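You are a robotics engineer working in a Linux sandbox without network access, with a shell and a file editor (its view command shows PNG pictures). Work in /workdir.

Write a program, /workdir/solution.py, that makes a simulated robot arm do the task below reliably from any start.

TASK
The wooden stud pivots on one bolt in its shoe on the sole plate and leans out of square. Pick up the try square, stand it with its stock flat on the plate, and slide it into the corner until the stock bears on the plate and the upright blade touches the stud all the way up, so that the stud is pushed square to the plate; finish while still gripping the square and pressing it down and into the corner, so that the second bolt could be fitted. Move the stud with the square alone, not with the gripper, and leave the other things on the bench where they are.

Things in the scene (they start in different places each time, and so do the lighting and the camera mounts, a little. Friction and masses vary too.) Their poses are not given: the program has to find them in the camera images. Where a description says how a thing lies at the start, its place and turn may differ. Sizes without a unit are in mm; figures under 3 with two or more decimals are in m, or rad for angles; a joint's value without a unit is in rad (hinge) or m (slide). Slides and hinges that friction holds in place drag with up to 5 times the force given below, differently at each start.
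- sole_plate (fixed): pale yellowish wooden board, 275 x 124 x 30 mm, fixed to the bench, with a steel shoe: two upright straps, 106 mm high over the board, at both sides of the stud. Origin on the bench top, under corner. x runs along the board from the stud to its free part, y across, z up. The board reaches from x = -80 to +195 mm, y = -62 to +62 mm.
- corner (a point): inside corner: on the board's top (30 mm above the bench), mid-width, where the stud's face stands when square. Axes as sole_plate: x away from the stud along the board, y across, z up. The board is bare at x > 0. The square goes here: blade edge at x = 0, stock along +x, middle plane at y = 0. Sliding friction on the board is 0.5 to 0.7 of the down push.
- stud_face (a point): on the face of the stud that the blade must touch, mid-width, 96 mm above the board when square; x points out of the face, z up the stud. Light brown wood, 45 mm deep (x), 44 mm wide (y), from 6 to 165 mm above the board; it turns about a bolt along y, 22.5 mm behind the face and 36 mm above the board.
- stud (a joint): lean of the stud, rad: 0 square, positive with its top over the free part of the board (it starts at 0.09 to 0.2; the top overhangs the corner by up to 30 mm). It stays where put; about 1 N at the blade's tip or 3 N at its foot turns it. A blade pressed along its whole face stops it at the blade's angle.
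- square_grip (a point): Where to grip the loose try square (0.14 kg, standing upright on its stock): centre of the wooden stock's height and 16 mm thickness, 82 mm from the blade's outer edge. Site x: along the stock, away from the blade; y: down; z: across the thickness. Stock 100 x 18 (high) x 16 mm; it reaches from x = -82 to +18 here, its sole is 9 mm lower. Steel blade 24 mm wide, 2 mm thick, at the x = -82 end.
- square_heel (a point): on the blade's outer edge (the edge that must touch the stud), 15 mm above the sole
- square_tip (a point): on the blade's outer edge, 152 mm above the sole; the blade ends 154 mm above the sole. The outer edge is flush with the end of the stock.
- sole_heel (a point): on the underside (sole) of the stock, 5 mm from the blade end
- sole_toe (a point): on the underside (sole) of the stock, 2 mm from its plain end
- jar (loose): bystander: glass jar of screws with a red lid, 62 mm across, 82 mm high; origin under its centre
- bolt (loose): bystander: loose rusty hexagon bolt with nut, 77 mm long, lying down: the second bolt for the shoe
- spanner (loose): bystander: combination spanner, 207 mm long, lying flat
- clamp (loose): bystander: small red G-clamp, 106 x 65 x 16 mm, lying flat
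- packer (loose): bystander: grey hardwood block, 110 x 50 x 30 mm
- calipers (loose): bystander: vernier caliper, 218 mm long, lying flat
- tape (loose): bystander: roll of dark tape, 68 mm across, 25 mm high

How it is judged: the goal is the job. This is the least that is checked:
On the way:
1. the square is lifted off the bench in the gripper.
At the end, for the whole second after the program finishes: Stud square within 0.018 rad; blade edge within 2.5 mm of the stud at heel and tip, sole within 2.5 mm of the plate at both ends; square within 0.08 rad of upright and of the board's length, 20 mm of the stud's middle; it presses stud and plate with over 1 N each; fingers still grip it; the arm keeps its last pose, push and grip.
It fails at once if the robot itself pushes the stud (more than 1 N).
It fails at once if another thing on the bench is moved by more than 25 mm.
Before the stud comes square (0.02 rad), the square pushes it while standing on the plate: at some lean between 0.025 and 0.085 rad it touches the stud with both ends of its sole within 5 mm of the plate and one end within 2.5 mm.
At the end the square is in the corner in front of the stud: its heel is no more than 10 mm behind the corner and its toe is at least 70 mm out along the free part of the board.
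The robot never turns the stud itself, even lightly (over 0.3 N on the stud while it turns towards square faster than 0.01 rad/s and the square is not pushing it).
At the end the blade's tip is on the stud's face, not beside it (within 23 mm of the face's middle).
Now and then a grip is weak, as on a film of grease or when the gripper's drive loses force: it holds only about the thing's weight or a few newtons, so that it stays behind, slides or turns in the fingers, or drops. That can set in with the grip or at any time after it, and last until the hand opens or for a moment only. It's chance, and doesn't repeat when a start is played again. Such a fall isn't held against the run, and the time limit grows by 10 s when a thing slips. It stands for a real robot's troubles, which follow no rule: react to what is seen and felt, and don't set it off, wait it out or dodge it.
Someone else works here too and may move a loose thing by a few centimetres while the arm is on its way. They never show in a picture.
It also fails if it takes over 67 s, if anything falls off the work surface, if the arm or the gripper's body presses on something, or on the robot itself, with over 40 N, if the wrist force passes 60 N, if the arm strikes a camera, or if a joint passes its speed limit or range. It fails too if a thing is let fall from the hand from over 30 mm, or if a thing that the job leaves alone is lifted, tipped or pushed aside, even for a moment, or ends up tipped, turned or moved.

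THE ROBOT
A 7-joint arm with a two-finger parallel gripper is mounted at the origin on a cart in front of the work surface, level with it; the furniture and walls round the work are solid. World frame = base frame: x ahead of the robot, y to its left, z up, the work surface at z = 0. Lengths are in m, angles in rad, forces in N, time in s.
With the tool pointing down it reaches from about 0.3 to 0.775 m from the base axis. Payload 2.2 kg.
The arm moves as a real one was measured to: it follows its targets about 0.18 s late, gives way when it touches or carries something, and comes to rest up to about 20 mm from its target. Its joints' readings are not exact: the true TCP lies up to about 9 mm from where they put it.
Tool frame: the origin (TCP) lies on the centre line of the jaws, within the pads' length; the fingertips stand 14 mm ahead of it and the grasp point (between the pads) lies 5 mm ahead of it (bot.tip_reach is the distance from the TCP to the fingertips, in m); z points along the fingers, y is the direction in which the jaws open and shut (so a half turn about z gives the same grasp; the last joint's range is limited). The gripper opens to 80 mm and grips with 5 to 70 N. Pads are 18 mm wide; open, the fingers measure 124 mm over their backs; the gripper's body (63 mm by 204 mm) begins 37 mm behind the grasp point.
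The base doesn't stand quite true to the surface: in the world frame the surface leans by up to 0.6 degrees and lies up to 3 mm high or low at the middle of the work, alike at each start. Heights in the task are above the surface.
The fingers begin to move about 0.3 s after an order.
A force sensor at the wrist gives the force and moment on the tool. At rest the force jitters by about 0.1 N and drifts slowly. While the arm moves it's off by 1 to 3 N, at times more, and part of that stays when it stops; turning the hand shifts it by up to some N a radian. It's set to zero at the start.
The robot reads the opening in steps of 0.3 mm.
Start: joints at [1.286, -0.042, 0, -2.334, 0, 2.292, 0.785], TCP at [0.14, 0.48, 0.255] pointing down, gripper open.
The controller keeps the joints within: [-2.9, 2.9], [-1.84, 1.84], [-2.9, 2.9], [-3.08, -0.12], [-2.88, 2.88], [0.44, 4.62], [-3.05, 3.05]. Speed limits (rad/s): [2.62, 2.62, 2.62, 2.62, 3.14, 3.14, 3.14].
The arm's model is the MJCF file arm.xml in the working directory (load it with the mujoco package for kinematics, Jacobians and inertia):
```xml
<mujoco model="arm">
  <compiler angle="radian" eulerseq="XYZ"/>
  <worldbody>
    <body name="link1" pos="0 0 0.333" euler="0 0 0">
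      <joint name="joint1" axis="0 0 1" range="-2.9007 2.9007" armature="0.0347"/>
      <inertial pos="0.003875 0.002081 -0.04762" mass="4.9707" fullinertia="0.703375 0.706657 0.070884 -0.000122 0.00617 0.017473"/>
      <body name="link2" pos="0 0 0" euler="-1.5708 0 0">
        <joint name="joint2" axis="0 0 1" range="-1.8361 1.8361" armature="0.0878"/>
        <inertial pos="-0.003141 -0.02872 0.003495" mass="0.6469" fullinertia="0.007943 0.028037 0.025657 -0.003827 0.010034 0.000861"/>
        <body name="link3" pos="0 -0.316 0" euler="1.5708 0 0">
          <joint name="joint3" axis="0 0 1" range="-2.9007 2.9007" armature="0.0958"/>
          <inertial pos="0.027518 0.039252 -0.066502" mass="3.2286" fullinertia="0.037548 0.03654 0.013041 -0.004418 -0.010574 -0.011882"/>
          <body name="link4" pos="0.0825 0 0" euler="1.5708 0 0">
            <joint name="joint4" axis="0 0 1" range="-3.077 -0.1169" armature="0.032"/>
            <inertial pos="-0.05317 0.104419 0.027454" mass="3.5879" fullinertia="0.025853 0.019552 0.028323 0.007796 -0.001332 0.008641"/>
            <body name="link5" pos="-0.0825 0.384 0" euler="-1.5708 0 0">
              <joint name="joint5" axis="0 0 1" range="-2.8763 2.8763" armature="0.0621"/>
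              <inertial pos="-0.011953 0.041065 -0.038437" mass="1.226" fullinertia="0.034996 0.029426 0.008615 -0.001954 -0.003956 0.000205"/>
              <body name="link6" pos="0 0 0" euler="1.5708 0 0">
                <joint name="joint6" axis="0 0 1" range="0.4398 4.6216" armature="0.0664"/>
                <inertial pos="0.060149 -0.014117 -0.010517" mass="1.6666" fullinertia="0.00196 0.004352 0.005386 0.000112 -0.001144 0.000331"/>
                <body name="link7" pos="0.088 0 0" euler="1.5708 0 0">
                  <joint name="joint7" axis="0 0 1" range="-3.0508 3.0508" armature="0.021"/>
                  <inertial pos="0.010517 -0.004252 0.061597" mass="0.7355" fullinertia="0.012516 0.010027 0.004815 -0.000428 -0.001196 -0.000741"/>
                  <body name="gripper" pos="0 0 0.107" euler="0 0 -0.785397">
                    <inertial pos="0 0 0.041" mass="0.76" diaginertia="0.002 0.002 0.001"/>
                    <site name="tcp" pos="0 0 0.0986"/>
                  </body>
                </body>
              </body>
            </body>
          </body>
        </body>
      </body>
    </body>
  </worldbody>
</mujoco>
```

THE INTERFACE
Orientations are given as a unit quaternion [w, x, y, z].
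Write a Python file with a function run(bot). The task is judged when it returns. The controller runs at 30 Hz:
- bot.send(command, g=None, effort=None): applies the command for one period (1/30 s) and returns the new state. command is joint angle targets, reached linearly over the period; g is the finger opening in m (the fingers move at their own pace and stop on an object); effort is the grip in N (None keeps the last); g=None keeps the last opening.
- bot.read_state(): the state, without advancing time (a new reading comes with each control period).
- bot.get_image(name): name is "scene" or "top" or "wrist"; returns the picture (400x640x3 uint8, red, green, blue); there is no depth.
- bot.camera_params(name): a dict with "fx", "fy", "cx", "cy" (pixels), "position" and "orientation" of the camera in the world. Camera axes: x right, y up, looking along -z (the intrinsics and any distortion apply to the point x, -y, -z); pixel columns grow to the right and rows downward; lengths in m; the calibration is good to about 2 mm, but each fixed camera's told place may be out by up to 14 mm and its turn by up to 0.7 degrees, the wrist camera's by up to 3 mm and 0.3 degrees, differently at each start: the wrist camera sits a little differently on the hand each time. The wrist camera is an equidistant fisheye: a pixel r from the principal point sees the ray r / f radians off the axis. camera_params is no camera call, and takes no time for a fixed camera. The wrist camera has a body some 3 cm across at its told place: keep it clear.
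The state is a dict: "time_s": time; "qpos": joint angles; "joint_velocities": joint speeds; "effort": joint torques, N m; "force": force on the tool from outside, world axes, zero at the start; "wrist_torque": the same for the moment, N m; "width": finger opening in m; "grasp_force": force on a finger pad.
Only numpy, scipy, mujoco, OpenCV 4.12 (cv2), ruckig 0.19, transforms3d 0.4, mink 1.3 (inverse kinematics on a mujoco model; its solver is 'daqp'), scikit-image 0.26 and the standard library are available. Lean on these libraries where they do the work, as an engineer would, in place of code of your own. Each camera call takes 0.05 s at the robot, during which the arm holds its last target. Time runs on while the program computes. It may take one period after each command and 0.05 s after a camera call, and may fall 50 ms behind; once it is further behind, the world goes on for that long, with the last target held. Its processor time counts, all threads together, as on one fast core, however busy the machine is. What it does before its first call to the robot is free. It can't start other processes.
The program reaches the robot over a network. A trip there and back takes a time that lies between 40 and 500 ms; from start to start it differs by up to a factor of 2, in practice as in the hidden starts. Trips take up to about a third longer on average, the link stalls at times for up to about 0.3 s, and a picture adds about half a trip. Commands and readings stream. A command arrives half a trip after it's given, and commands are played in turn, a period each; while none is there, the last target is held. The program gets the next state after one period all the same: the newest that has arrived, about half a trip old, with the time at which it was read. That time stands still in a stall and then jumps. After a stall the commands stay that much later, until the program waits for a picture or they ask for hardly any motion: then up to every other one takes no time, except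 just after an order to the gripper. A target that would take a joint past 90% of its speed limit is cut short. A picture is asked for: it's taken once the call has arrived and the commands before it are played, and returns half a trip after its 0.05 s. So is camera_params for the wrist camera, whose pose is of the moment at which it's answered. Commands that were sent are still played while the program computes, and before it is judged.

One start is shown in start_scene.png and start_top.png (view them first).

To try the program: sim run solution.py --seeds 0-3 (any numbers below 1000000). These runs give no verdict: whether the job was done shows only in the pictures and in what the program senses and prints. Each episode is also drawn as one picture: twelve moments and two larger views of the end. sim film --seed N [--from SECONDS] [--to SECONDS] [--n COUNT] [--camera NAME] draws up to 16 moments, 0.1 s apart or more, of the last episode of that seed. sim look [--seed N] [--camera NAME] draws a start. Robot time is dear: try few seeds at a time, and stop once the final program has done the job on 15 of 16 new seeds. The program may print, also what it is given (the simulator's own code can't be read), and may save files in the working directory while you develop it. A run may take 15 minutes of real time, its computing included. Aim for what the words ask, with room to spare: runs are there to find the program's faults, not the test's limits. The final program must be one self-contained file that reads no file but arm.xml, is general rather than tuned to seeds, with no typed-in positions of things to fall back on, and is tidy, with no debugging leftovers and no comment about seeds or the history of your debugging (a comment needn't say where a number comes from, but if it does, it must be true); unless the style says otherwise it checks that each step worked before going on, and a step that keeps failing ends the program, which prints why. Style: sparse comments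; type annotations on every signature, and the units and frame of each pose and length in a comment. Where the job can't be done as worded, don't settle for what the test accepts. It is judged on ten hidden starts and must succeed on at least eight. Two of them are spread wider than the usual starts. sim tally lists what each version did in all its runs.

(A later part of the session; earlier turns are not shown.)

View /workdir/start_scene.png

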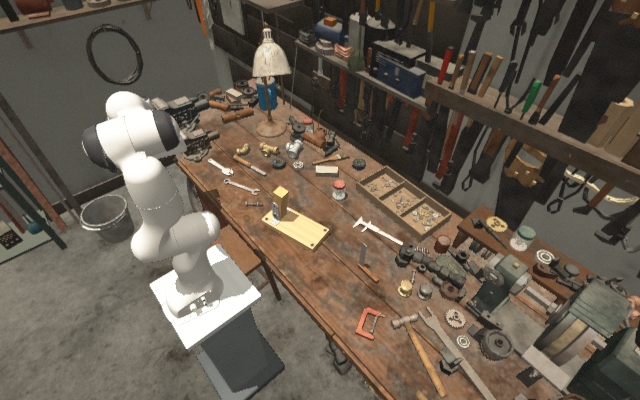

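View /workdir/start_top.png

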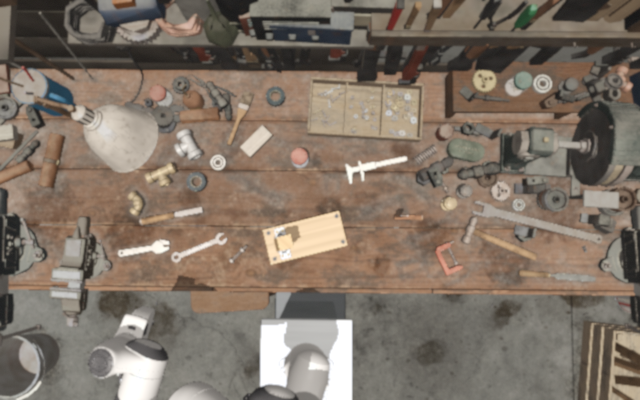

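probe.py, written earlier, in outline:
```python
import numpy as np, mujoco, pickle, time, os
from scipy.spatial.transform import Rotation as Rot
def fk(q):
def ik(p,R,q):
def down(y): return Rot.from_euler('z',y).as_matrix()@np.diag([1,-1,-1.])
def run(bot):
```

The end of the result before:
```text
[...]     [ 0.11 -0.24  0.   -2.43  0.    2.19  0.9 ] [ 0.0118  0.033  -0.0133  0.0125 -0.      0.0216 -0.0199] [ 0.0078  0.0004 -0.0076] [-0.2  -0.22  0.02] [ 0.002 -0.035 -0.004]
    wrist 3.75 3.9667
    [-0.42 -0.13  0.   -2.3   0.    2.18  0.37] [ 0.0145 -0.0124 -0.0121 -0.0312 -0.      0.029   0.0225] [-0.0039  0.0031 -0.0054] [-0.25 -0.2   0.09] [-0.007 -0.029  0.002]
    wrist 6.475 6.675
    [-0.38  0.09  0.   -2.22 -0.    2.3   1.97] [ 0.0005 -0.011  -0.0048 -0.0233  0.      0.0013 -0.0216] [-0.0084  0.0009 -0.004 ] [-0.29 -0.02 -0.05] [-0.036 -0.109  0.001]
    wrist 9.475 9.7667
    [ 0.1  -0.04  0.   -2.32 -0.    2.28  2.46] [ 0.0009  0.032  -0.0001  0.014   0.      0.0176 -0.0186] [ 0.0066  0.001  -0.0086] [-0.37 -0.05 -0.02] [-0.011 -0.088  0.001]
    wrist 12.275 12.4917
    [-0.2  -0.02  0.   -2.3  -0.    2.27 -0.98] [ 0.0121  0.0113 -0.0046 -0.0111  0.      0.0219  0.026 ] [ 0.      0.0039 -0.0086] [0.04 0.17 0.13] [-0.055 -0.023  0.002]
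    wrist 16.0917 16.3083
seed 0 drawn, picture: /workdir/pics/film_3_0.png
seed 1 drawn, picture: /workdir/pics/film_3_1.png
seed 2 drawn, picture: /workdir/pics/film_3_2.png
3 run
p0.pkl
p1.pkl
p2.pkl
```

```bash
cd /workdir; python -c "
import cv2,numpy as np,pickle
for k in range(3):
  log,sh=pickle.load(open(f'data/p{k}.pkl','rb'))
  I=[s[1][...,::-1] for s in sh]; I=[I[0]]+I[3:]
  cv2.imwrite(f'm{k}.png',np.vstack([np.hstack(I[i:i+2]) for i in (0,2,4)]))"
```

View /workdir/m0.png

View /workdir/m1.png

View /workdir/m2.png

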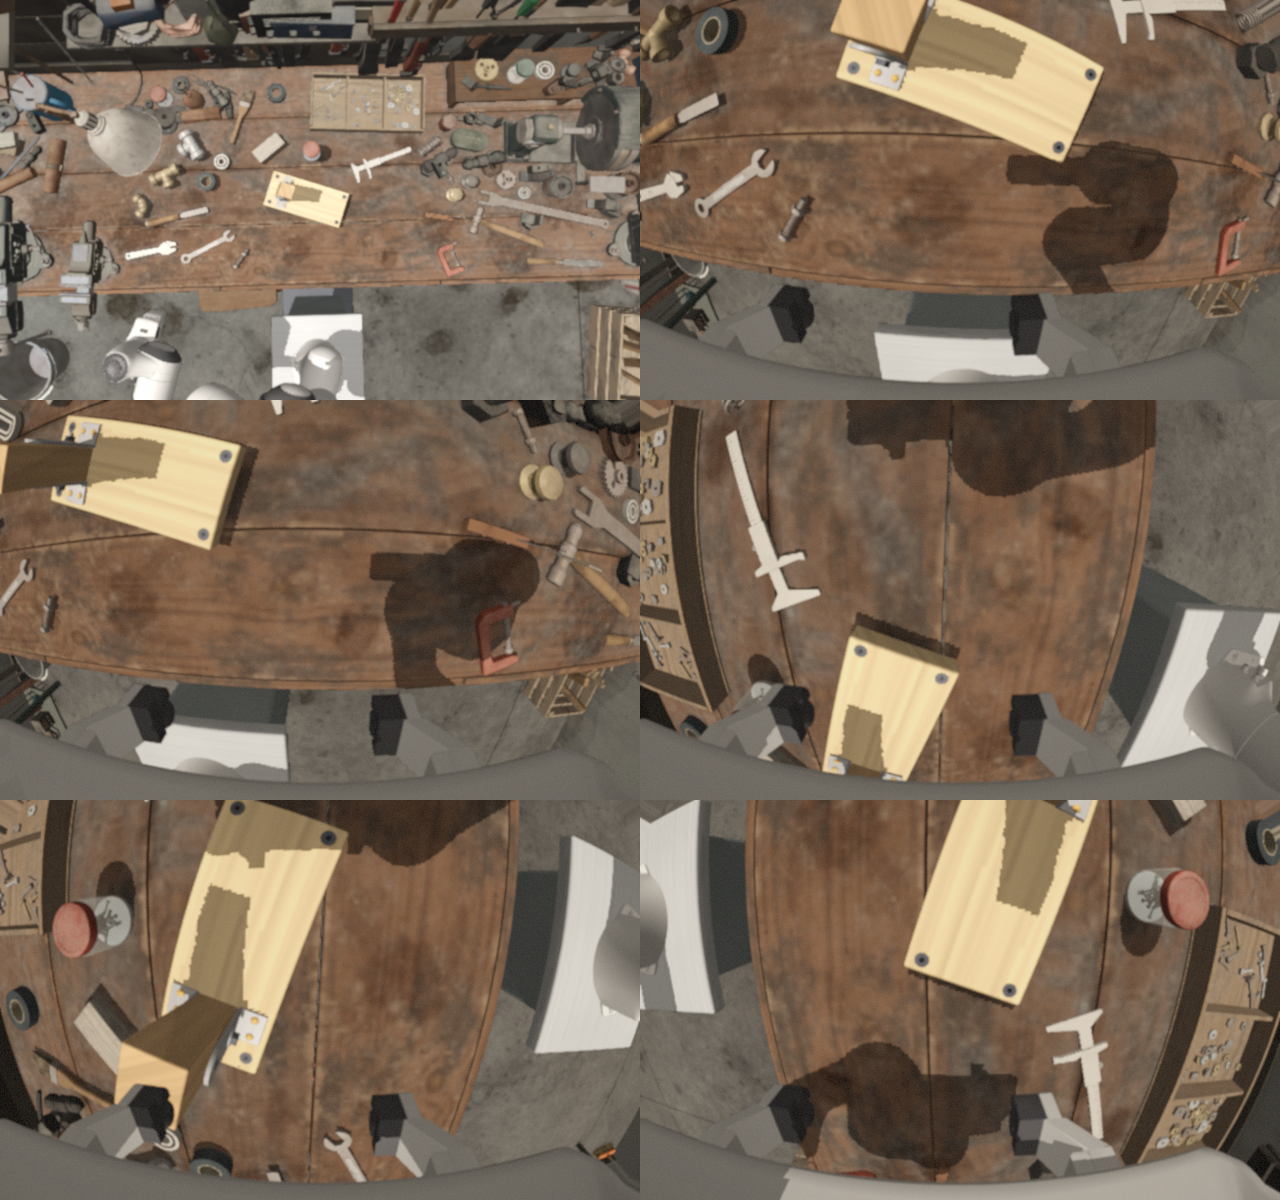

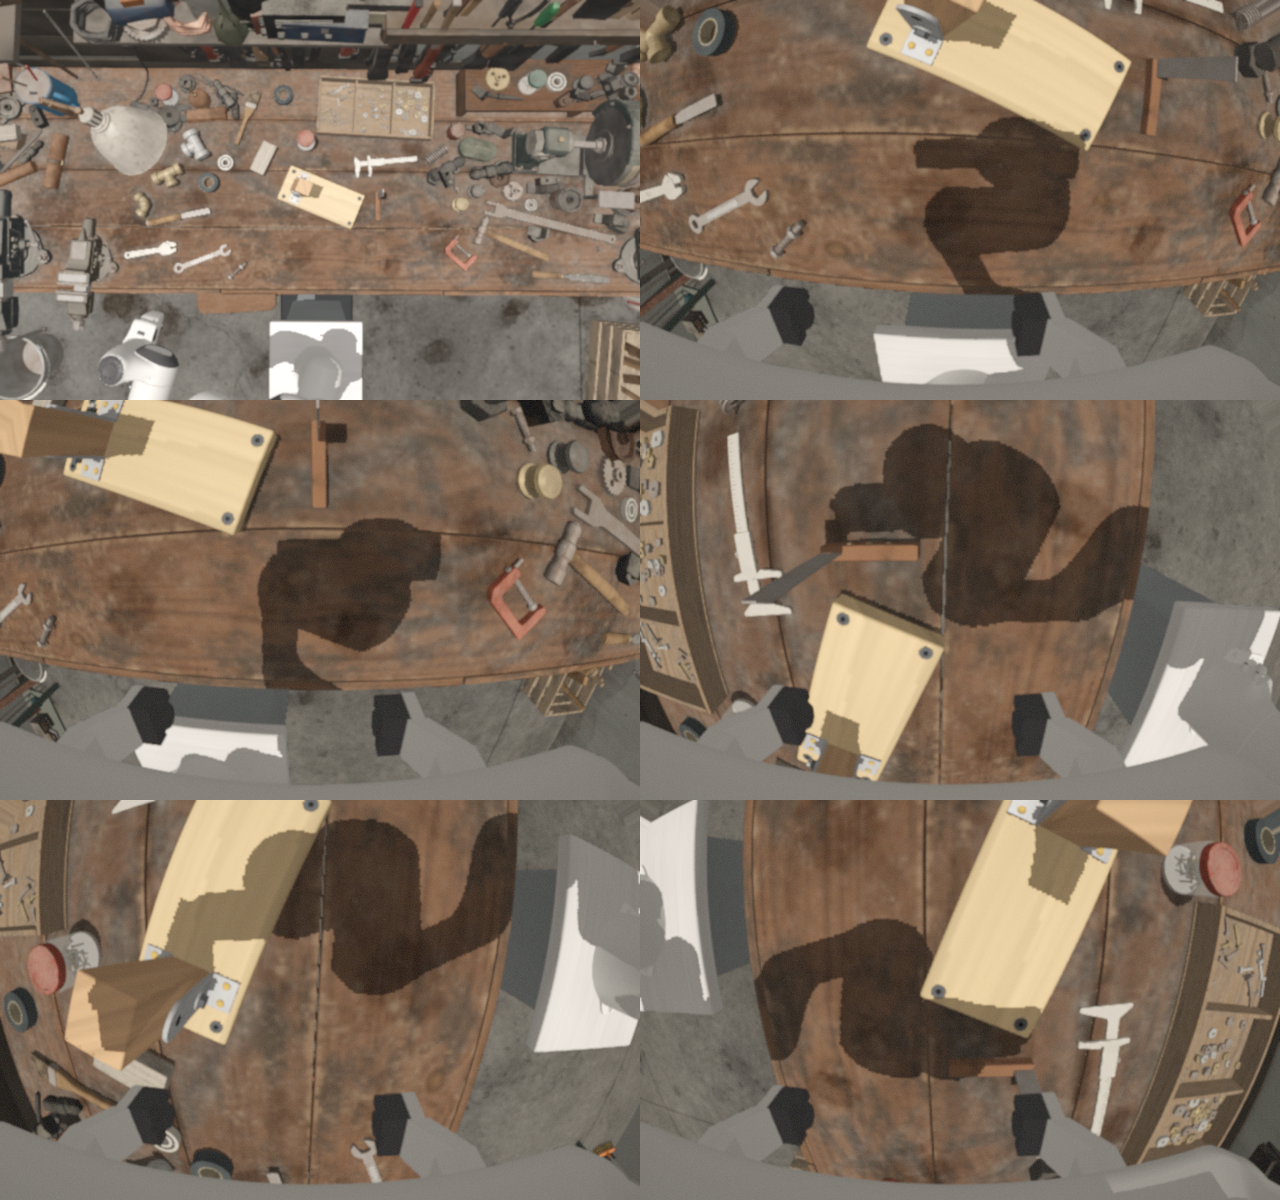

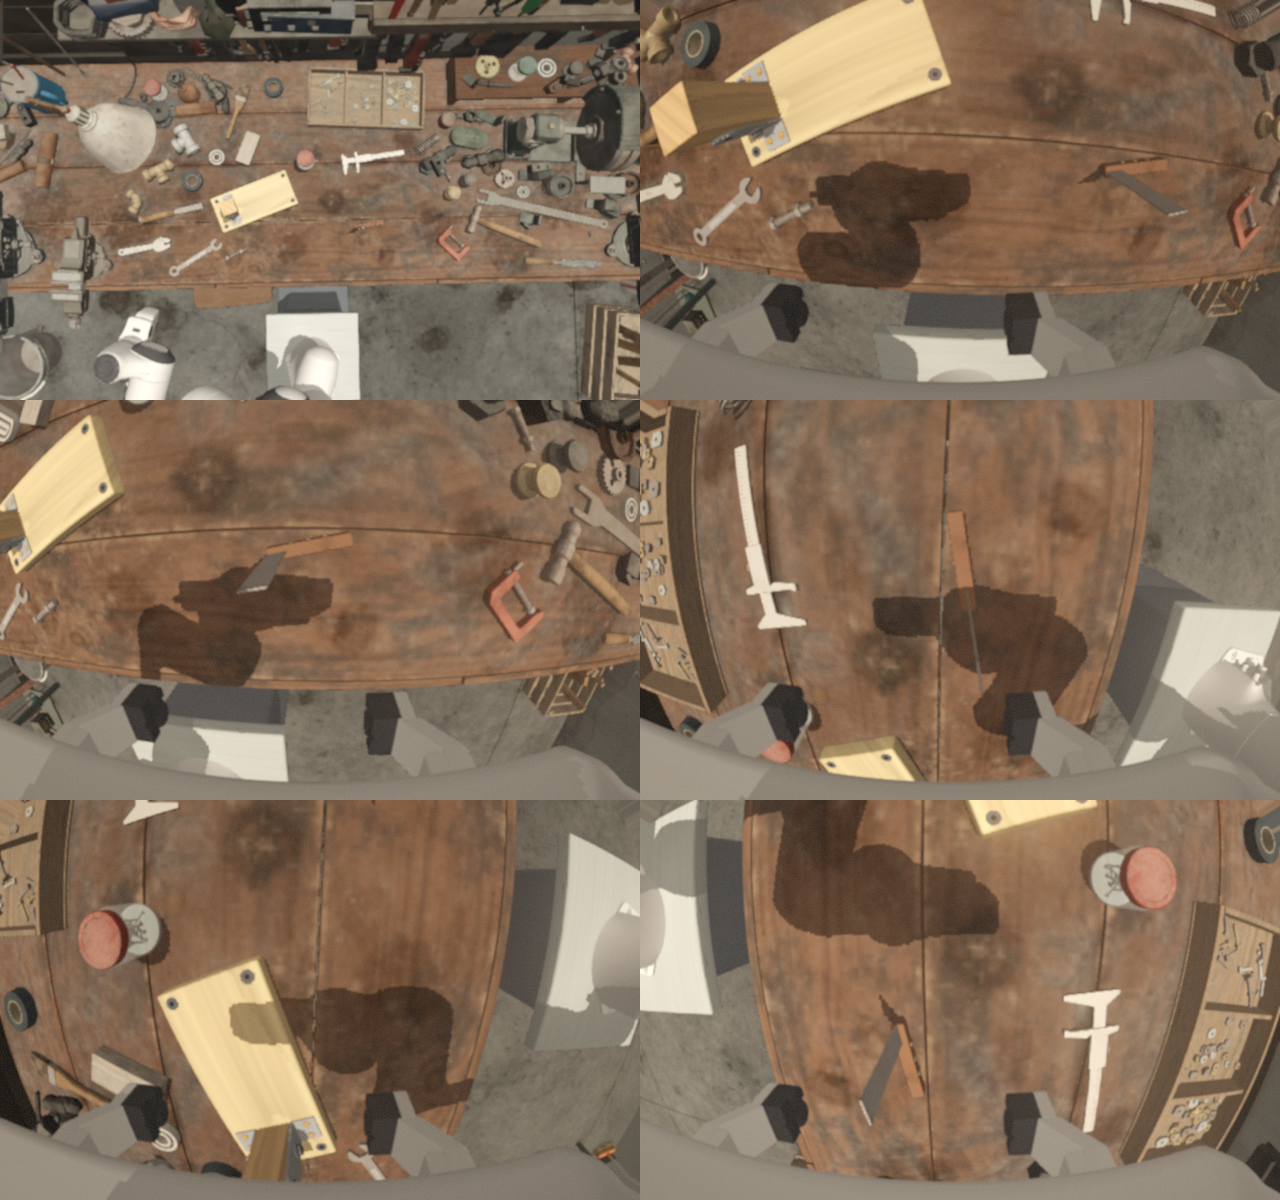

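```bash
cd /workdir; python -c "import matplotlib" ; cat > an.py <<'E'
import pickle,numpy as np,mujoco
from probe import *
np.set_printoptions(precision=4,suppress=True,linewidth=200)
log,sh=pickle.load(open('data/p1.pkl','rb'))
for n,im,c,s in sh[2:]:
    p,R=fk(s['qpos']); print(R.T@(c['position']-p),Rot.from_matrix(R.T@Rot.from_quat(c['orientation'],scalar_first=True).as_matrix()).as_rotvec())
for i,(c,s) in enumerate(log[:175]):
    if i%3: continue
    d.qpos[:]=s['qpos'];d.qvel[:]=0;mujoco.mj_forward(m,d)
    print(i,round(s['time_s'],3),c-s['qpos'],np.round(s['joint_velocities'],2),np.round(s['effort']-d.qfrc_bias,2),np.round(s['force'],1))
E
python an.py
```

View /workdir/pics/film_3_2.png

```text
[ 0.074   0.0206 -0.0793] [2.031  2.0306 0.3586]
[ 0.074   0.0206 -0.0793] [2.031  2.0306 0.3586]
[ 0.074   0.0206 -0.0793] [2.031  2.0306 0.3586]
[ 0.074   0.0206 -0.0793] [2.031  2.0306 0.3586]
[ 0.074   0.0206 -0.0793] [2.031  2.0306 0.3586]
[ 0.074   0.0206 -0.0793] [2.031  2.0306 0.3586]
0 0.567 [-0. -0.  0. -0.  0. -0.  0.] [-0. -0.  0. -0. -0. -0. -0.] [-0.13 -0.67 -0.14  0.39 -0.    0.07  0.03] [-0.  -0.2 -0.1]
3 0.667 [-0.0024 -0.0004  0.     -0.0002 -0.     -0.0002  0.0002] [-0.  0.  0. -0.  0.  0. -0.] [-0.14 -0.66 -0.13  0.39 -0.01  0.05  0.03] [-0.1  0.   0. ]
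6 0.767 [-0.0119 -0.0026  0.     -0.001   0.     -0.0011  0.0011] [-0.    0.01 -0.    0.    0.   -0.   -0.  ] [-0.21 -0.24 -0.2   0.07  0.   -0.03  0.05] [-0.2 -0.   0.2]
9 0.867 [-0.0322 -0.0079  0.     -0.0026  0.     -0.0029  0.003 ] [-0.    0.02 -0.    0.    0.    0.    0.  ] [-0.83 -0.6  -0.65  0.28  0.03  0.02  0.11] [-0.1 -0.1 -0.2]
12 0.975 [-0.0647 -0.0151  0.001  -0.0053 -0.     -0.006   0.0062] [-0.03  0.   -0.01 -0.   -0.   -0.    0.  ] [-2.12 -0.78 -1.47  0.31  0.07 -0.    0.25] [-0.7  0.2 -0.3]
15 1.075 [-0.1034 -0.0235  0.0016 -0.0092  0.     -0.0103  0.0106] [-0.15 -0.   -0.    0.   -0.    0.    0.  ] [-2.94 -1.06 -2.17  0.3   0.08 -0.08  0.34] [-1.1  0.7 -0.1]
18 1.175 [-0.1426 -0.0343  0.002  -0.0141  0.     -0.0158  0.0163] [-0.29 -0.   -0.    0.    0.    0.    0.  ] [-3.3  -1.61 -2.49  0.34  0.06 -0.17  0.39] [-1.   0.1  0. ]
21 1.267 [-0.1831 -0.0473  0.0026 -0.0201  0.     -0.0225  0.0232] [-0.43 -0.   -0.   -0.   -0.   -0.    0.  ] [-3.41 -2.31 -2.58  0.41  0.08 -0.27  0.44] [-1.3  0.7 -0.1]
24 1.375 [-0.2123 -0.0621  0.0036 -0.027   0.     -0.0302  0.0311] [-0.59 -0.   -0.01  0.    0.   -0.    0.  ] [-3.33 -3.25 -2.54  0.47  0.06 -0.45  0.5 ] [-0.8  1.7 -1. ]
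27 1.475 [-0.2395 -0.0768  0.0047 -0.0345  0.     -0.0387  0.0397] [-0.72 -0.03 -0.01 -0.   -0.   -0.    0.  ] [-3.19 -3.67 -2.41  0.14  0.08 -0.77  0.6 ] [-0.3  1.  -0. ]
30 1.575 [-0.2599 -0.0887  0.0061 -0.0424  0.     -0.0449  0.0477] [-0.83 -0.08 -0.01 -0.01 -0.   -0.06  0.02] [-2.91 -3.77 -2.16 -0.21  0.07 -0.85  0.6 ] [-0.5  1.2 -0.3]
33 1.675 [-0.2724 -0.0963  0.0075 -0.0488  0.     -0.0462  0.0538] [-0.92 -0.12 -0.01 -0.03 -0.   -0.09  0.04] [-2.51 -3.66 -1.8  -0.38  0.05 -0.85  0.62] [ 0.3  0.2 -0.2]
36 1.775 [-0.2763 -0.0996  0.0089 -0.0527  0.     -0.0455  0.0584] [-0.98 -0.16 -0.01 -0.05 -0.   -0.1   0.05] [-2.06 -3.45 -1.38 -0.47  0.03 -0.85  0.61] [ 0.4  1.7 -0.6]
39 1.867 [-0.2798 -0.1011  0.0101 -0.0546  0.     -0.0449  0.062 ] [-1.01 -0.17 -0.01 -0.07 -0.   -0.1   0.06] [-1.61 -3.26 -0.97 -0.5   0.03 -0.85  0.6 ] [ 1.8 -0.   0. ]
42 1.975 [-0.2581 -0.0971  0.0114 -0.0534  0.     -0.0422  0.063 ] [-1.   -0.18 -0.01 -0.08 -0.   -0.09  0.07] [-1.08 -3.1  -0.5  -0.47  0.03 -0.84  0.6 ] [ 1.3 -1.   0. ]
45 2.075 [-0.2371 -0.0926  0.0123 -0.051   0.     -0.04    0.063 ] [-0.96 -0.18 -0.   -0.09 -0.   -0.09  0.08] [-0.64 -2.96 -0.11 -0.41  0.02 -0.84  0.58] [ 1.5 -0.6 -0.2]
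48 2.175 [-0.2094 -0.0863  0.0129 -0.0474  0.     -0.0374  0.0614] [-0.89 -0.17 -0.   -0.09 -0.   -0.08  0.08] [-0.25 -2.81  0.26 -0.32  0.03 -0.81  0.56] [ 0.4 -0.8  0.1]
51 2.275 [-0.1766 -0.0785  0.0132 -0.0426  0.     -0.0345  0.0583] [-0.8  -0.16 -0.   -0.09 -0.   -0.07  0.08] [ 0.08 -2.66  0.57 -0.22  0.04 -0.79  0.55] [ 2.2 -0.7  0.5]
54 2.375 [-0.1407 -0.0697  0.0133 -0.0372  0.     -0.0315  0.054 ] [-0.68 -0.15  0.   -0.08  0.   -0.06  0.08] [ 0.33 -2.51  0.79 -0.13  0.06 -0.78  0.53] [ 0.4 -1.7  0.1]
57 2.467 [-0.1087 -0.0614  0.0133 -0.032   0.     -0.0288  0.0495] [-0.55 -0.13  0.   -0.07  0.   -0.05  0.07] [ 0.47 -2.37  0.97 -0.05  0.07 -0.76  0.52] [ 1.  -1.3  0.1]
60 2.575 [-0.0699 -0.0514  0.0133 -0.0257  0.     -0.0256  0.0432] [-0.4  -0.1   0.   -0.06 -0.   -0.03  0.06] [ 0.47 -2.26  1.06  0.02  0.11 -0.74  0.52] [ 0.5 -1.8  0.3]
63 2.675 [-0.0413 -0.0435  0.0133 -0.0207  0.     -0.0234  0.0374] [-0.26 -0.07  0.   -0.05 -0.   -0.02  0.06] [ 0.37 -2.2   1.07  0.07  0.12 -0.74  0.51] [ 0.9 -1.4 -0.2]
66 2.767 [-0.0231 -0.0381  0.0133 -0.0171  0.     -0.0221  0.0325] [-0.15 -0.05  0.   -0.03 -0.   -0.01  0.05] [ 0.18 -2.19  1.    0.11  0.13 -0.74  0.5 ] [ 1.2 -0.8 -0.5]
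69 2.875 [-0.0132 -0.0344  0.0133 -0.0144  0.     -0.0216  0.0274] [-0.04 -0.02  0.   -0.02  0.   -0.    0.04] [-0.24 -2.24  0.76  0.14  0.14 -0.72  0.51] [ 0.7 -1.4 -0.1]
72 2.967 [-0.0118 -0.0332  0.0133 -0.0132  0.     -0.0216  0.0237] [ 0.   -0.01  0.   -0.01 -0.    0.    0.04] [-0.63 -2.33  0.51  0.16  0.13 -0.71  0.5 ] [ 0.8 -0.5  0.2]
75 3.075 [-0.0118 -0.033   0.0133 -0.0127  0.     -0.0216  0.0212] [-0.    0.   -0.   -0.   -0.    0.    0.01] [-0.65 -2.41  0.5   0.18  0.14 -0.7   0.51] [ 0.9 -0.6 -0.1]
78 3.175 [-0.0118 -0.033   0.0133 -0.0125  0.     -0.0216  0.0203] [ 0. -0.  0.  0.  0. -0.  0.] [-0.64 -2.39  0.49  0.17  0.14 -0.69  0.5 ] [ 0.8 -0.7 -0.3]
81 3.275 [-0.0118 -0.033   0.0133 -0.0125  0.     -0.0216  0.02  ] [-0.  0. -0.  0.  0. -0.  0.] [-0.64 -2.39  0.5   0.16  0.15 -0.7   0.51] [ 0.9 -0.6 -0.2]
84 3.375 [-0.0118 -0.033   0.0133 -0.0125  0.     -0.0216  0.0199] [-0. -0.  0. -0.  0. -0.  0.] [-0.63 -2.39  0.49  0.16  0.14 -0.7   0.51] [ 0.8 -0.8 -0.1]
87 3.475 [-0.0118 -0.033   0.0133 -0.0125  0.     -0.0216  0.0199] [-0. -0.  0.  0. -0. -0.  0.] [-0.64 -2.39  0.49  0.16  0.15 -0.7   0.52] [ 0.9 -0.7 -0.1]
90 3.567 [-0.0118 -0.033   0.0133 -0.0125  0.     -0.0216  0.0199] [ 0. -0. -0.  0.  0.  0.  0.] [-0.65 -2.4   0.5   0.17  0.15 -0.7   0.51] [ 0.8 -0.7 -0.1]
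93 3.667 [-0.0118 -0.033   0.0133 -0.0125  0.     -0.0216  0.0199] [-0. -0.  0. -0. -0. -0.  0.] [-0.64 -2.41  0.5   0.15  0.15 -0.7   0.51] [ 0.9 -0.7 -0.2]
96 4.017 [-0.0119 -0.033   0.0133 -0.0125  0.     -0.0216  0.0198] [ 0. -0.  0.  0.  0.  0.  0.] [-0.63 -2.4   0.49  0.16  0.14 -0.71  0.51] [ 0.7 -0.6 -0.2]
99 4.125 [-0.0151 -0.0323  0.0133 -0.0117  0.     -0.0216  0.0166] [-0.  0. -0. -0.  0.  0.  0.] [-0.64 -2.4   0.5   0.16  0.14 -0.7   0.52] [ 0.8 -0.7 -0.1]
102 4.225 [-0.0274 -0.0296  0.0133 -0.0088  0.     -0.0218  0.0043] [ 0.  0. -0. -0.  0. -0. -0.] [-0.79 -2.39  0.39  0.17  0.14 -0.7   0.49] [ 0.9 -0.7 -0.1]
105 4.317 [-0.0521 -0.024   0.0133 -0.0029  0.     -0.0222 -0.0206] [-0.01 -0.    0.    0.   -0.   -0.   -0.  ] [-1.51 -2.33 -0.11  0.28  0.09 -0.69  0.42] [ 0.8 -0.3 -0.2]
108 4.425 [-0.0861 -0.0154  0.0133  0.0062  0.     -0.0227 -0.0588] [-0.08 -0.    0.   -0.   -0.    0.    0.  ] [-2.25 -2.18 -0.61  0.55 -0.08 -0.61  0.03] [ 0.4  0.  -0.2]
111 4.525 [-0.1227 -0.0042  0.0133  0.0182  0.     -0.0234 -0.1088] [-0.2  -0.    0.    0.   -0.   -0.   -0.04] [-2.71 -1.94 -0.89  0.99 -0.35 -0.53 -0.61] [ 0.8  0.7 -0.2]
114 4.625 [-0.1548  0.0092  0.0133  0.0324  0.     -0.0242 -0.1516] [-0.36 -0.    0.    0.   -0.   -0.   -0.29] [-3.04 -1.58 -1.2   1.65 -0.34 -0.39 -0.6 ] [ 1.2 -0.  -0.1]
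117 4.725 [-0.1764  0.0237  0.0133  0.0477  0.     -0.0251 -0.1774] [-0.51 -0.    0.    0.01 -0.    0.   -0.48] [-2.76 -1.1  -1.09  2.35 -0.33 -0.26 -0.58] [ 0.9  0.1 -0.3]
120 4.817 [-0.1907  0.0383  0.0133  0.0615  0.     -0.0261 -0.1938] [-0.61  0.    0.    0.04  0.    0.   -0.59] [-2.27 -0.24 -0.82  2.4  -0.32 -0.28 -0.54] [ 0.9 -0.4 -0.6]
123 4.925 [-0.1828  0.0496  0.0133  0.0691  0.     -0.0269 -0.1874] [-0.67  0.05  0.    0.09  0.   -0.   -0.66] [-1.68  0.39 -0.45  2.09 -0.32 -0.39 -0.53] [ 1.1 -0.4  0.6]
126 5.017 [-0.1745  0.0545  0.0133  0.0718  0.     -0.0277 -0.1801] [-0.68  0.1   0.    0.13 -0.   -0.   -0.67] [-1.23  0.39 -0.15  1.92 -0.3  -0.44 -0.52] [ 1.5 -1.4 -0.1]
129 5.125 [-0.1456  0.0508  0.0133  0.0672  0.     -0.0283 -0.152 ] [-0.64  0.14  0.    0.14  0.   -0.   -0.63] [-0.66  0.09  0.29  1.89 -0.27 -0.44 -0.5 ] [-0.5 -1.3 -0.6]
132 5.225 [-0.1151  0.0432  0.0133  0.0603  0.     -0.0287 -0.1223] [-0.56  0.14  0.    0.13  0.   -0.   -0.55] [-0.15 -0.24  0.69  1.93 -0.25 -0.45 -0.49] [ 1.7 -2.3 -0. ]
135 5.308 [-0.0888  0.0356  0.0133  0.0536  0.     -0.0289 -0.0966] [-0.46  0.13  0.    0.12 -0.   -0.   -0.46] [ 0.23 -0.42  1.02  1.98 -0.24 -0.46 -0.47] [ 1.1 -2.4 -0.8]
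138 5.425 [-0.0494  0.0242  0.0133  0.0431  0.     -0.029  -0.0579] [-0.31  0.09 -0.    0.08 -0.    0.   -0.3 ] [ 0.58 -0.52  1.38  2.03 -0.22 -0.47 -0.44] [ 0.3 -1.6 -0.4]
141 5.525 [-0.0263  0.0172  0.0133  0.0365  0.     -0.029  -0.0351] [-0.17  0.05 -0.    0.05 -0.   -0.   -0.17] [ 0.56 -0.5   1.45  2.06 -0.2  -0.5  -0.47] [ 0.4 -1.9  0.3]
144 5.617 [-0.0163  0.0137  0.0133  0.0331  0.     -0.029  -0.0249] [-0.06  0.03  0.    0.02  0.   -0.   -0.06] [ 0.21 -0.4   1.26  2.1  -0.21 -0.51 -0.48] [ 0.3 -1.2  0.1]
147 5.725 [-0.0145  0.0124  0.0131  0.0315  0.     -0.029  -0.0225] [-0.    0.    0.01  0.   -0.    0.   -0.  ] [-0.39 -0.26  0.8   2.14 -0.23 -0.52 -0.49] [ 0.9 -0.9  0. ]
150 5.825 [-0.0145  0.0124  0.0125  0.0313  0.     -0.029  -0.0225] [-0.    0.    0.01  0.   -0.    0.    0.  ] [-0.46 -0.23  0.7   2.14 -0.23 -0.52 -0.5 ] [ 0.7 -0.7 -0.1]
153 5.925 [-0.0145  0.0124  0.0121  0.0312  0.     -0.029  -0.0225] [ 0.  0.  0.  0. -0.  0.  0.] [-0.46 -0.24  0.72  2.15 -0.22 -0.52 -0.49] [ 0.9 -0.7 -0. ]
156 6.025 [-0.0145  0.0124  0.0121  0.0312  0.     -0.029  -0.0225] [-0. -0.  0.  0.  0.  0.  0.] [-0.45 -0.25  0.74  2.16 -0.23 -0.52 -0.5 ] [ 0.8 -0.7 -0.1]
159 6.125 [-0.0145  0.0124  0.0121  0.0312  0.     -0.029  -0.0225] [ 0. -0. -0. -0.  0. -0.  0.] [-0.44 -0.24  0.74  2.15 -0.23 -0.52 -0.49] [ 0.8 -0.7 -0.1]
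162 6.225 [-0.0145  0.0124  0.0121  0.0312  0.     -0.029  -0.0225] [ 0. -0. -0.  0. -0. -0. -0.] [-0.44 -0.25  0.74  2.15 -0.23 -0.52 -0.5 ] [ 0.7 -0.7 -0.2]
165 6.325 [-0.0145  0.0124  0.0121  0.0312  0.     -0.029  -0.0225] [-0. -0. -0.  0. -0. -0. -0.] [-0.43 -0.24  0.74  2.16 -0.23 -0.52 -0.49] [ 0.8 -0.8 -0.1]
168 6.425 [-0.0144  0.0124  0.0121  0.0312  0.     -0.029  -0.0225] [-0.  0. -0. -0.  0.  0. -0.] [-0.45 -0.24  0.74  2.15 -0.23 -0.52 -0.49] [ 0.7 -0.7 -0.2]
171 6.767 [-0.0145  0.0124  0.0121  0.0312  0.     -0.029  -0.0224] [ 0.  0.  0.  0.  0. -0. -0.] [-0.45 -0.24  0.73  2.15 -0.23 -0.52 -0.5 ] [ 0.8 -0.8 -0.1]
174 6.867 [-0.0143  0.0132  0.0121  0.0316  0.     -0.0286 -0.0167] [-0. -0.  0. -0. -0.  0. -0.] [-0.45 -0.24  0.75  2.15 -0.22 -0.52 -0.49] [ 0.7 -0.7 -0.1]
Traceback (most recent call last):
  File "<string>", line 1, in <module>
    import matplotlib
ModuleNotFoundError: No module named 'matplotlib'
```

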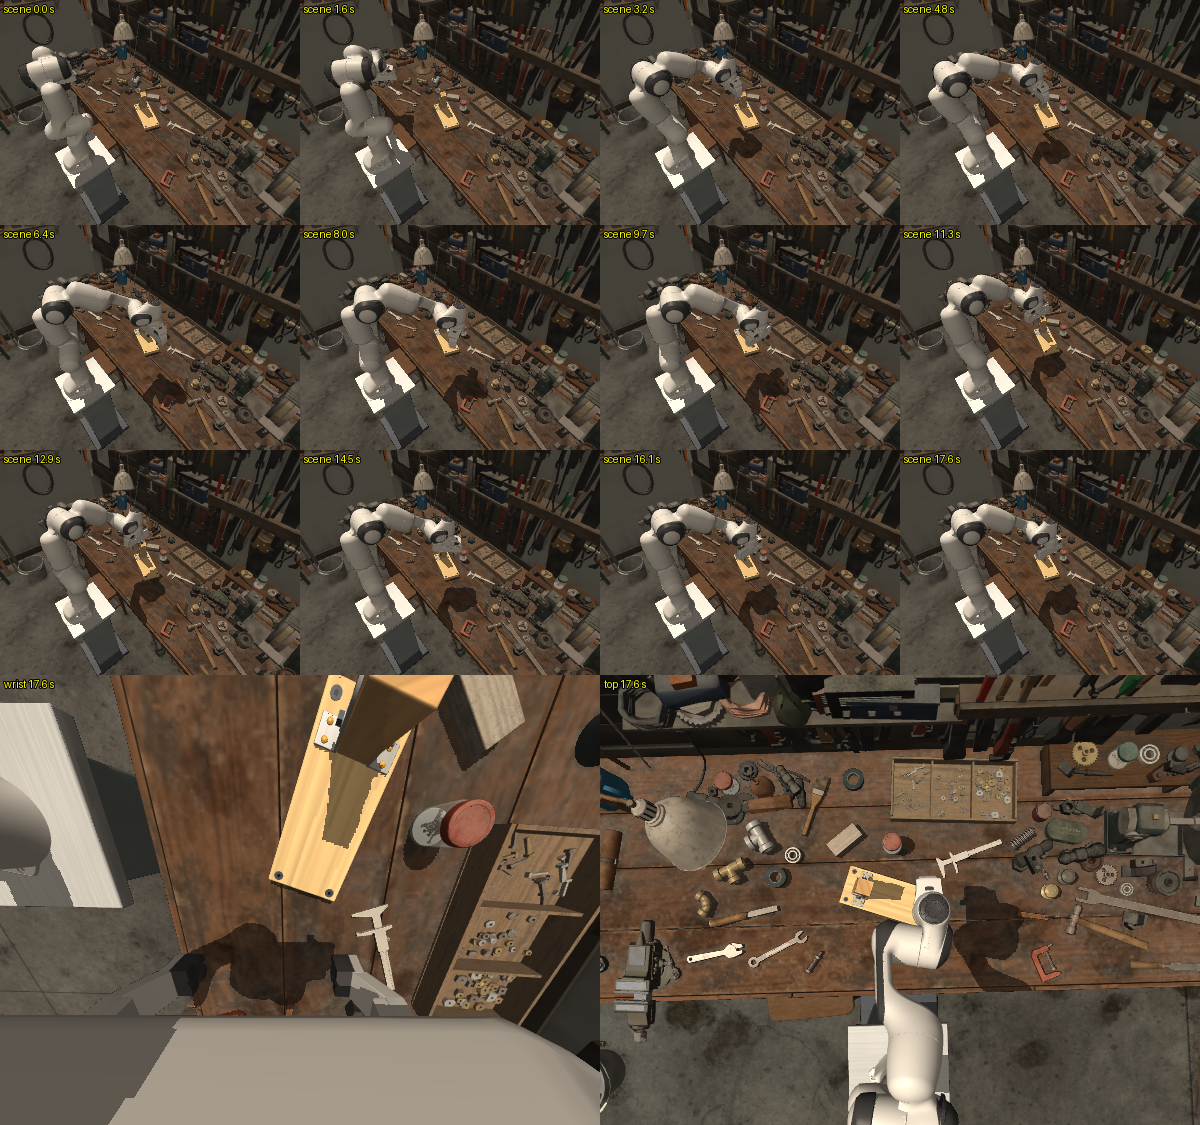

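```bash
cd /workdir; cat > an.py <<'E'
import pickle,numpy as np,mujoco
from probe import *
np.set_printoptions(precision=3,suppress=True,linewidth=200)
log,sh=pickle.load(open('data/p1.pkl','rb'))
segs=np.cumsum([0,96,75,84,75,108])
for lag in np.arange(2,5.1,.25):
  A=[];b=[]
  for a0,a1 in zip(segs[:-1],segs[1:]):
    C=np.array([c for c,s in log[a0:a1]]); T=np.array([s['time_s'] for c,s in log[a0:a1]])
    t0=np.median(T-np.arange(len(T))/30)
    for i in range(a0+6,a1):
        s=log[i][1]; k=(s['time_s']-t0)*30-lag
        c=np.array([np.interp(k,np.arange(len(C)),C[:,j]) for j in range(7)])
        d.qpos[:]=s['qpos'];d.qvel[:]=0;mujoco.mj_forward(m,d)
        J=np.zeros((6,7)); mujoco.mj_jacSite(m,d,J[:3],J[3:],0)
        Jf=np.zeros((6,7)); mujoco.mj_jacBody(m,d,Jf[:3],Jf[3:],m.nbody-1); J=Jf
        e=c-s['qpos']; v=s['joint_velocities']
        A.append(np.c_[np.diag(e),J[:3].T@J[:3]@e,J[3:].T@J[3:]@e,-np.diag(v),-J[:3].T@J[:3]@v,-J[3:].T@J[3:]@v,np.eye(7)]); b.append(s['effort']-d.qfrc_bias)
  A=np.vstack(A);b=np.concatenate(b);x=np.linalg.lstsq(A,b,rcond=None)[0]
  print(lag,np.std(A@x-b).round(3),x[:9],x[9:18],x[18:])
E
python an.py
```

```text
2.0 0.228 [   14.589    34.633    56.04     31.859 -1977.451    32.92      4.971   196.453     1.576] [ 2.946  7.302 12.728  7.213 60.221  3.784  0.629 30.463  0.528] [-0.218 -0.511 -0.079  0.472  0.03   0.187  0.157]
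2.25 0.221 [   15.699    34.704    55.632    31.76  -2005.136    33.127     5.287   209.146     1.67 ] [ 3.047  7.252 13.385  7.191 59.923  3.719  0.664 31.267  0.533] [-0.208 -0.465 -0.073  0.438  0.03   0.183  0.156]
2.5 0.215 [   17.006    34.674    55.227    31.554 -2033.769    33.301     5.598   223.341     1.772] [ 3.167  7.18  14.083  7.144 59.525  3.657  0.695 32.139  0.538] [-0.195 -0.415 -0.067  0.401  0.03   0.178  0.155]
2.75 0.21 [   18.545    34.533    54.842    31.228 -2063.706    33.439     5.89    239.122     1.881] [ 3.309  7.087 14.819  7.066 58.99   3.599  0.716 33.052  0.542] [-0.18  -0.361 -0.061  0.36   0.031  0.172  0.154]
3.0 0.205 [   20.265    34.308    54.562    30.812 -2091.963    33.544     6.153   255.816     2.002] [ 3.456  6.974 15.576  6.961 58.28   3.538  0.727 33.859  0.546] [-0.165 -0.306 -0.055  0.316  0.031  0.165  0.152]
3.25 0.201 [   22.05     34.04     54.368    30.352 -2121.798    33.626     6.359   272.416     2.117] [ 3.586  6.842 16.339  6.83  57.637  3.462  0.722 34.359  0.546] [-0.148 -0.251 -0.049  0.274  0.032  0.158  0.151]
3.5 0.198 [   24.137    33.644    54.241    29.752 -2153.214    33.678     6.511   290.844     2.239] [ 3.733  6.693 17.134  6.671 56.827  3.396  0.705 34.86   0.545] [-0.129 -0.191 -0.044  0.226  0.032  0.149  0.15 ]
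3.75 0.196 [   26.55     33.118    54.207    29.007 -2186.499    33.698     6.591   311.09      2.368] [ 3.896  6.527 17.954  6.482 55.81   3.339  0.673 35.311  0.543] [-0.107 -0.127 -0.038  0.175  0.033  0.138  0.149]
4.0 0.196 [   29.116    32.519    54.351    28.178 -2217.511    33.69      6.609   331.953     2.508] [ 4.041  6.351 18.764  6.272 54.586  3.279  0.63  35.512  0.539] [-0.085 -0.062 -0.034  0.122  0.033  0.127  0.148]
4.25 0.198 [   31.571    31.929    54.597    27.358 -2250.227    33.666     6.56    351.664     2.639] [ 4.129  6.168 19.544  6.048 53.533  3.199  0.574 35.211  0.532] [-0.063 -0.001 -0.031  0.073  0.034  0.116  0.147]
4.5 0.201 [   34.246    31.216    55.001    26.399 -2284.392    33.615     6.432   373.022     2.776] [ 4.205  5.977 20.332  5.802 52.299  3.13   0.508 34.775  0.523] [-0.04   0.064 -0.029  0.019  0.034  0.104  0.147]
4.75 0.208 [   37.041    30.396    55.6      25.315 -2319.928    33.538     6.223   395.69      2.917] [ 4.253  5.781 21.105  5.536 50.864  3.069  0.433 34.124  0.512] [-0.016  0.132 -0.027 -0.037  0.035  0.091  0.146]
5.0 0.216 [   39.57     29.572    56.426    24.219 -2351.805    33.441     5.983   417.674     3.061] [ 4.229  5.586 21.789  5.263 49.28   2.995  0.356 33.036  0.498] [ 0.006  0.197 -0.028 -0.092  0.036  0.078  0.146]
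```

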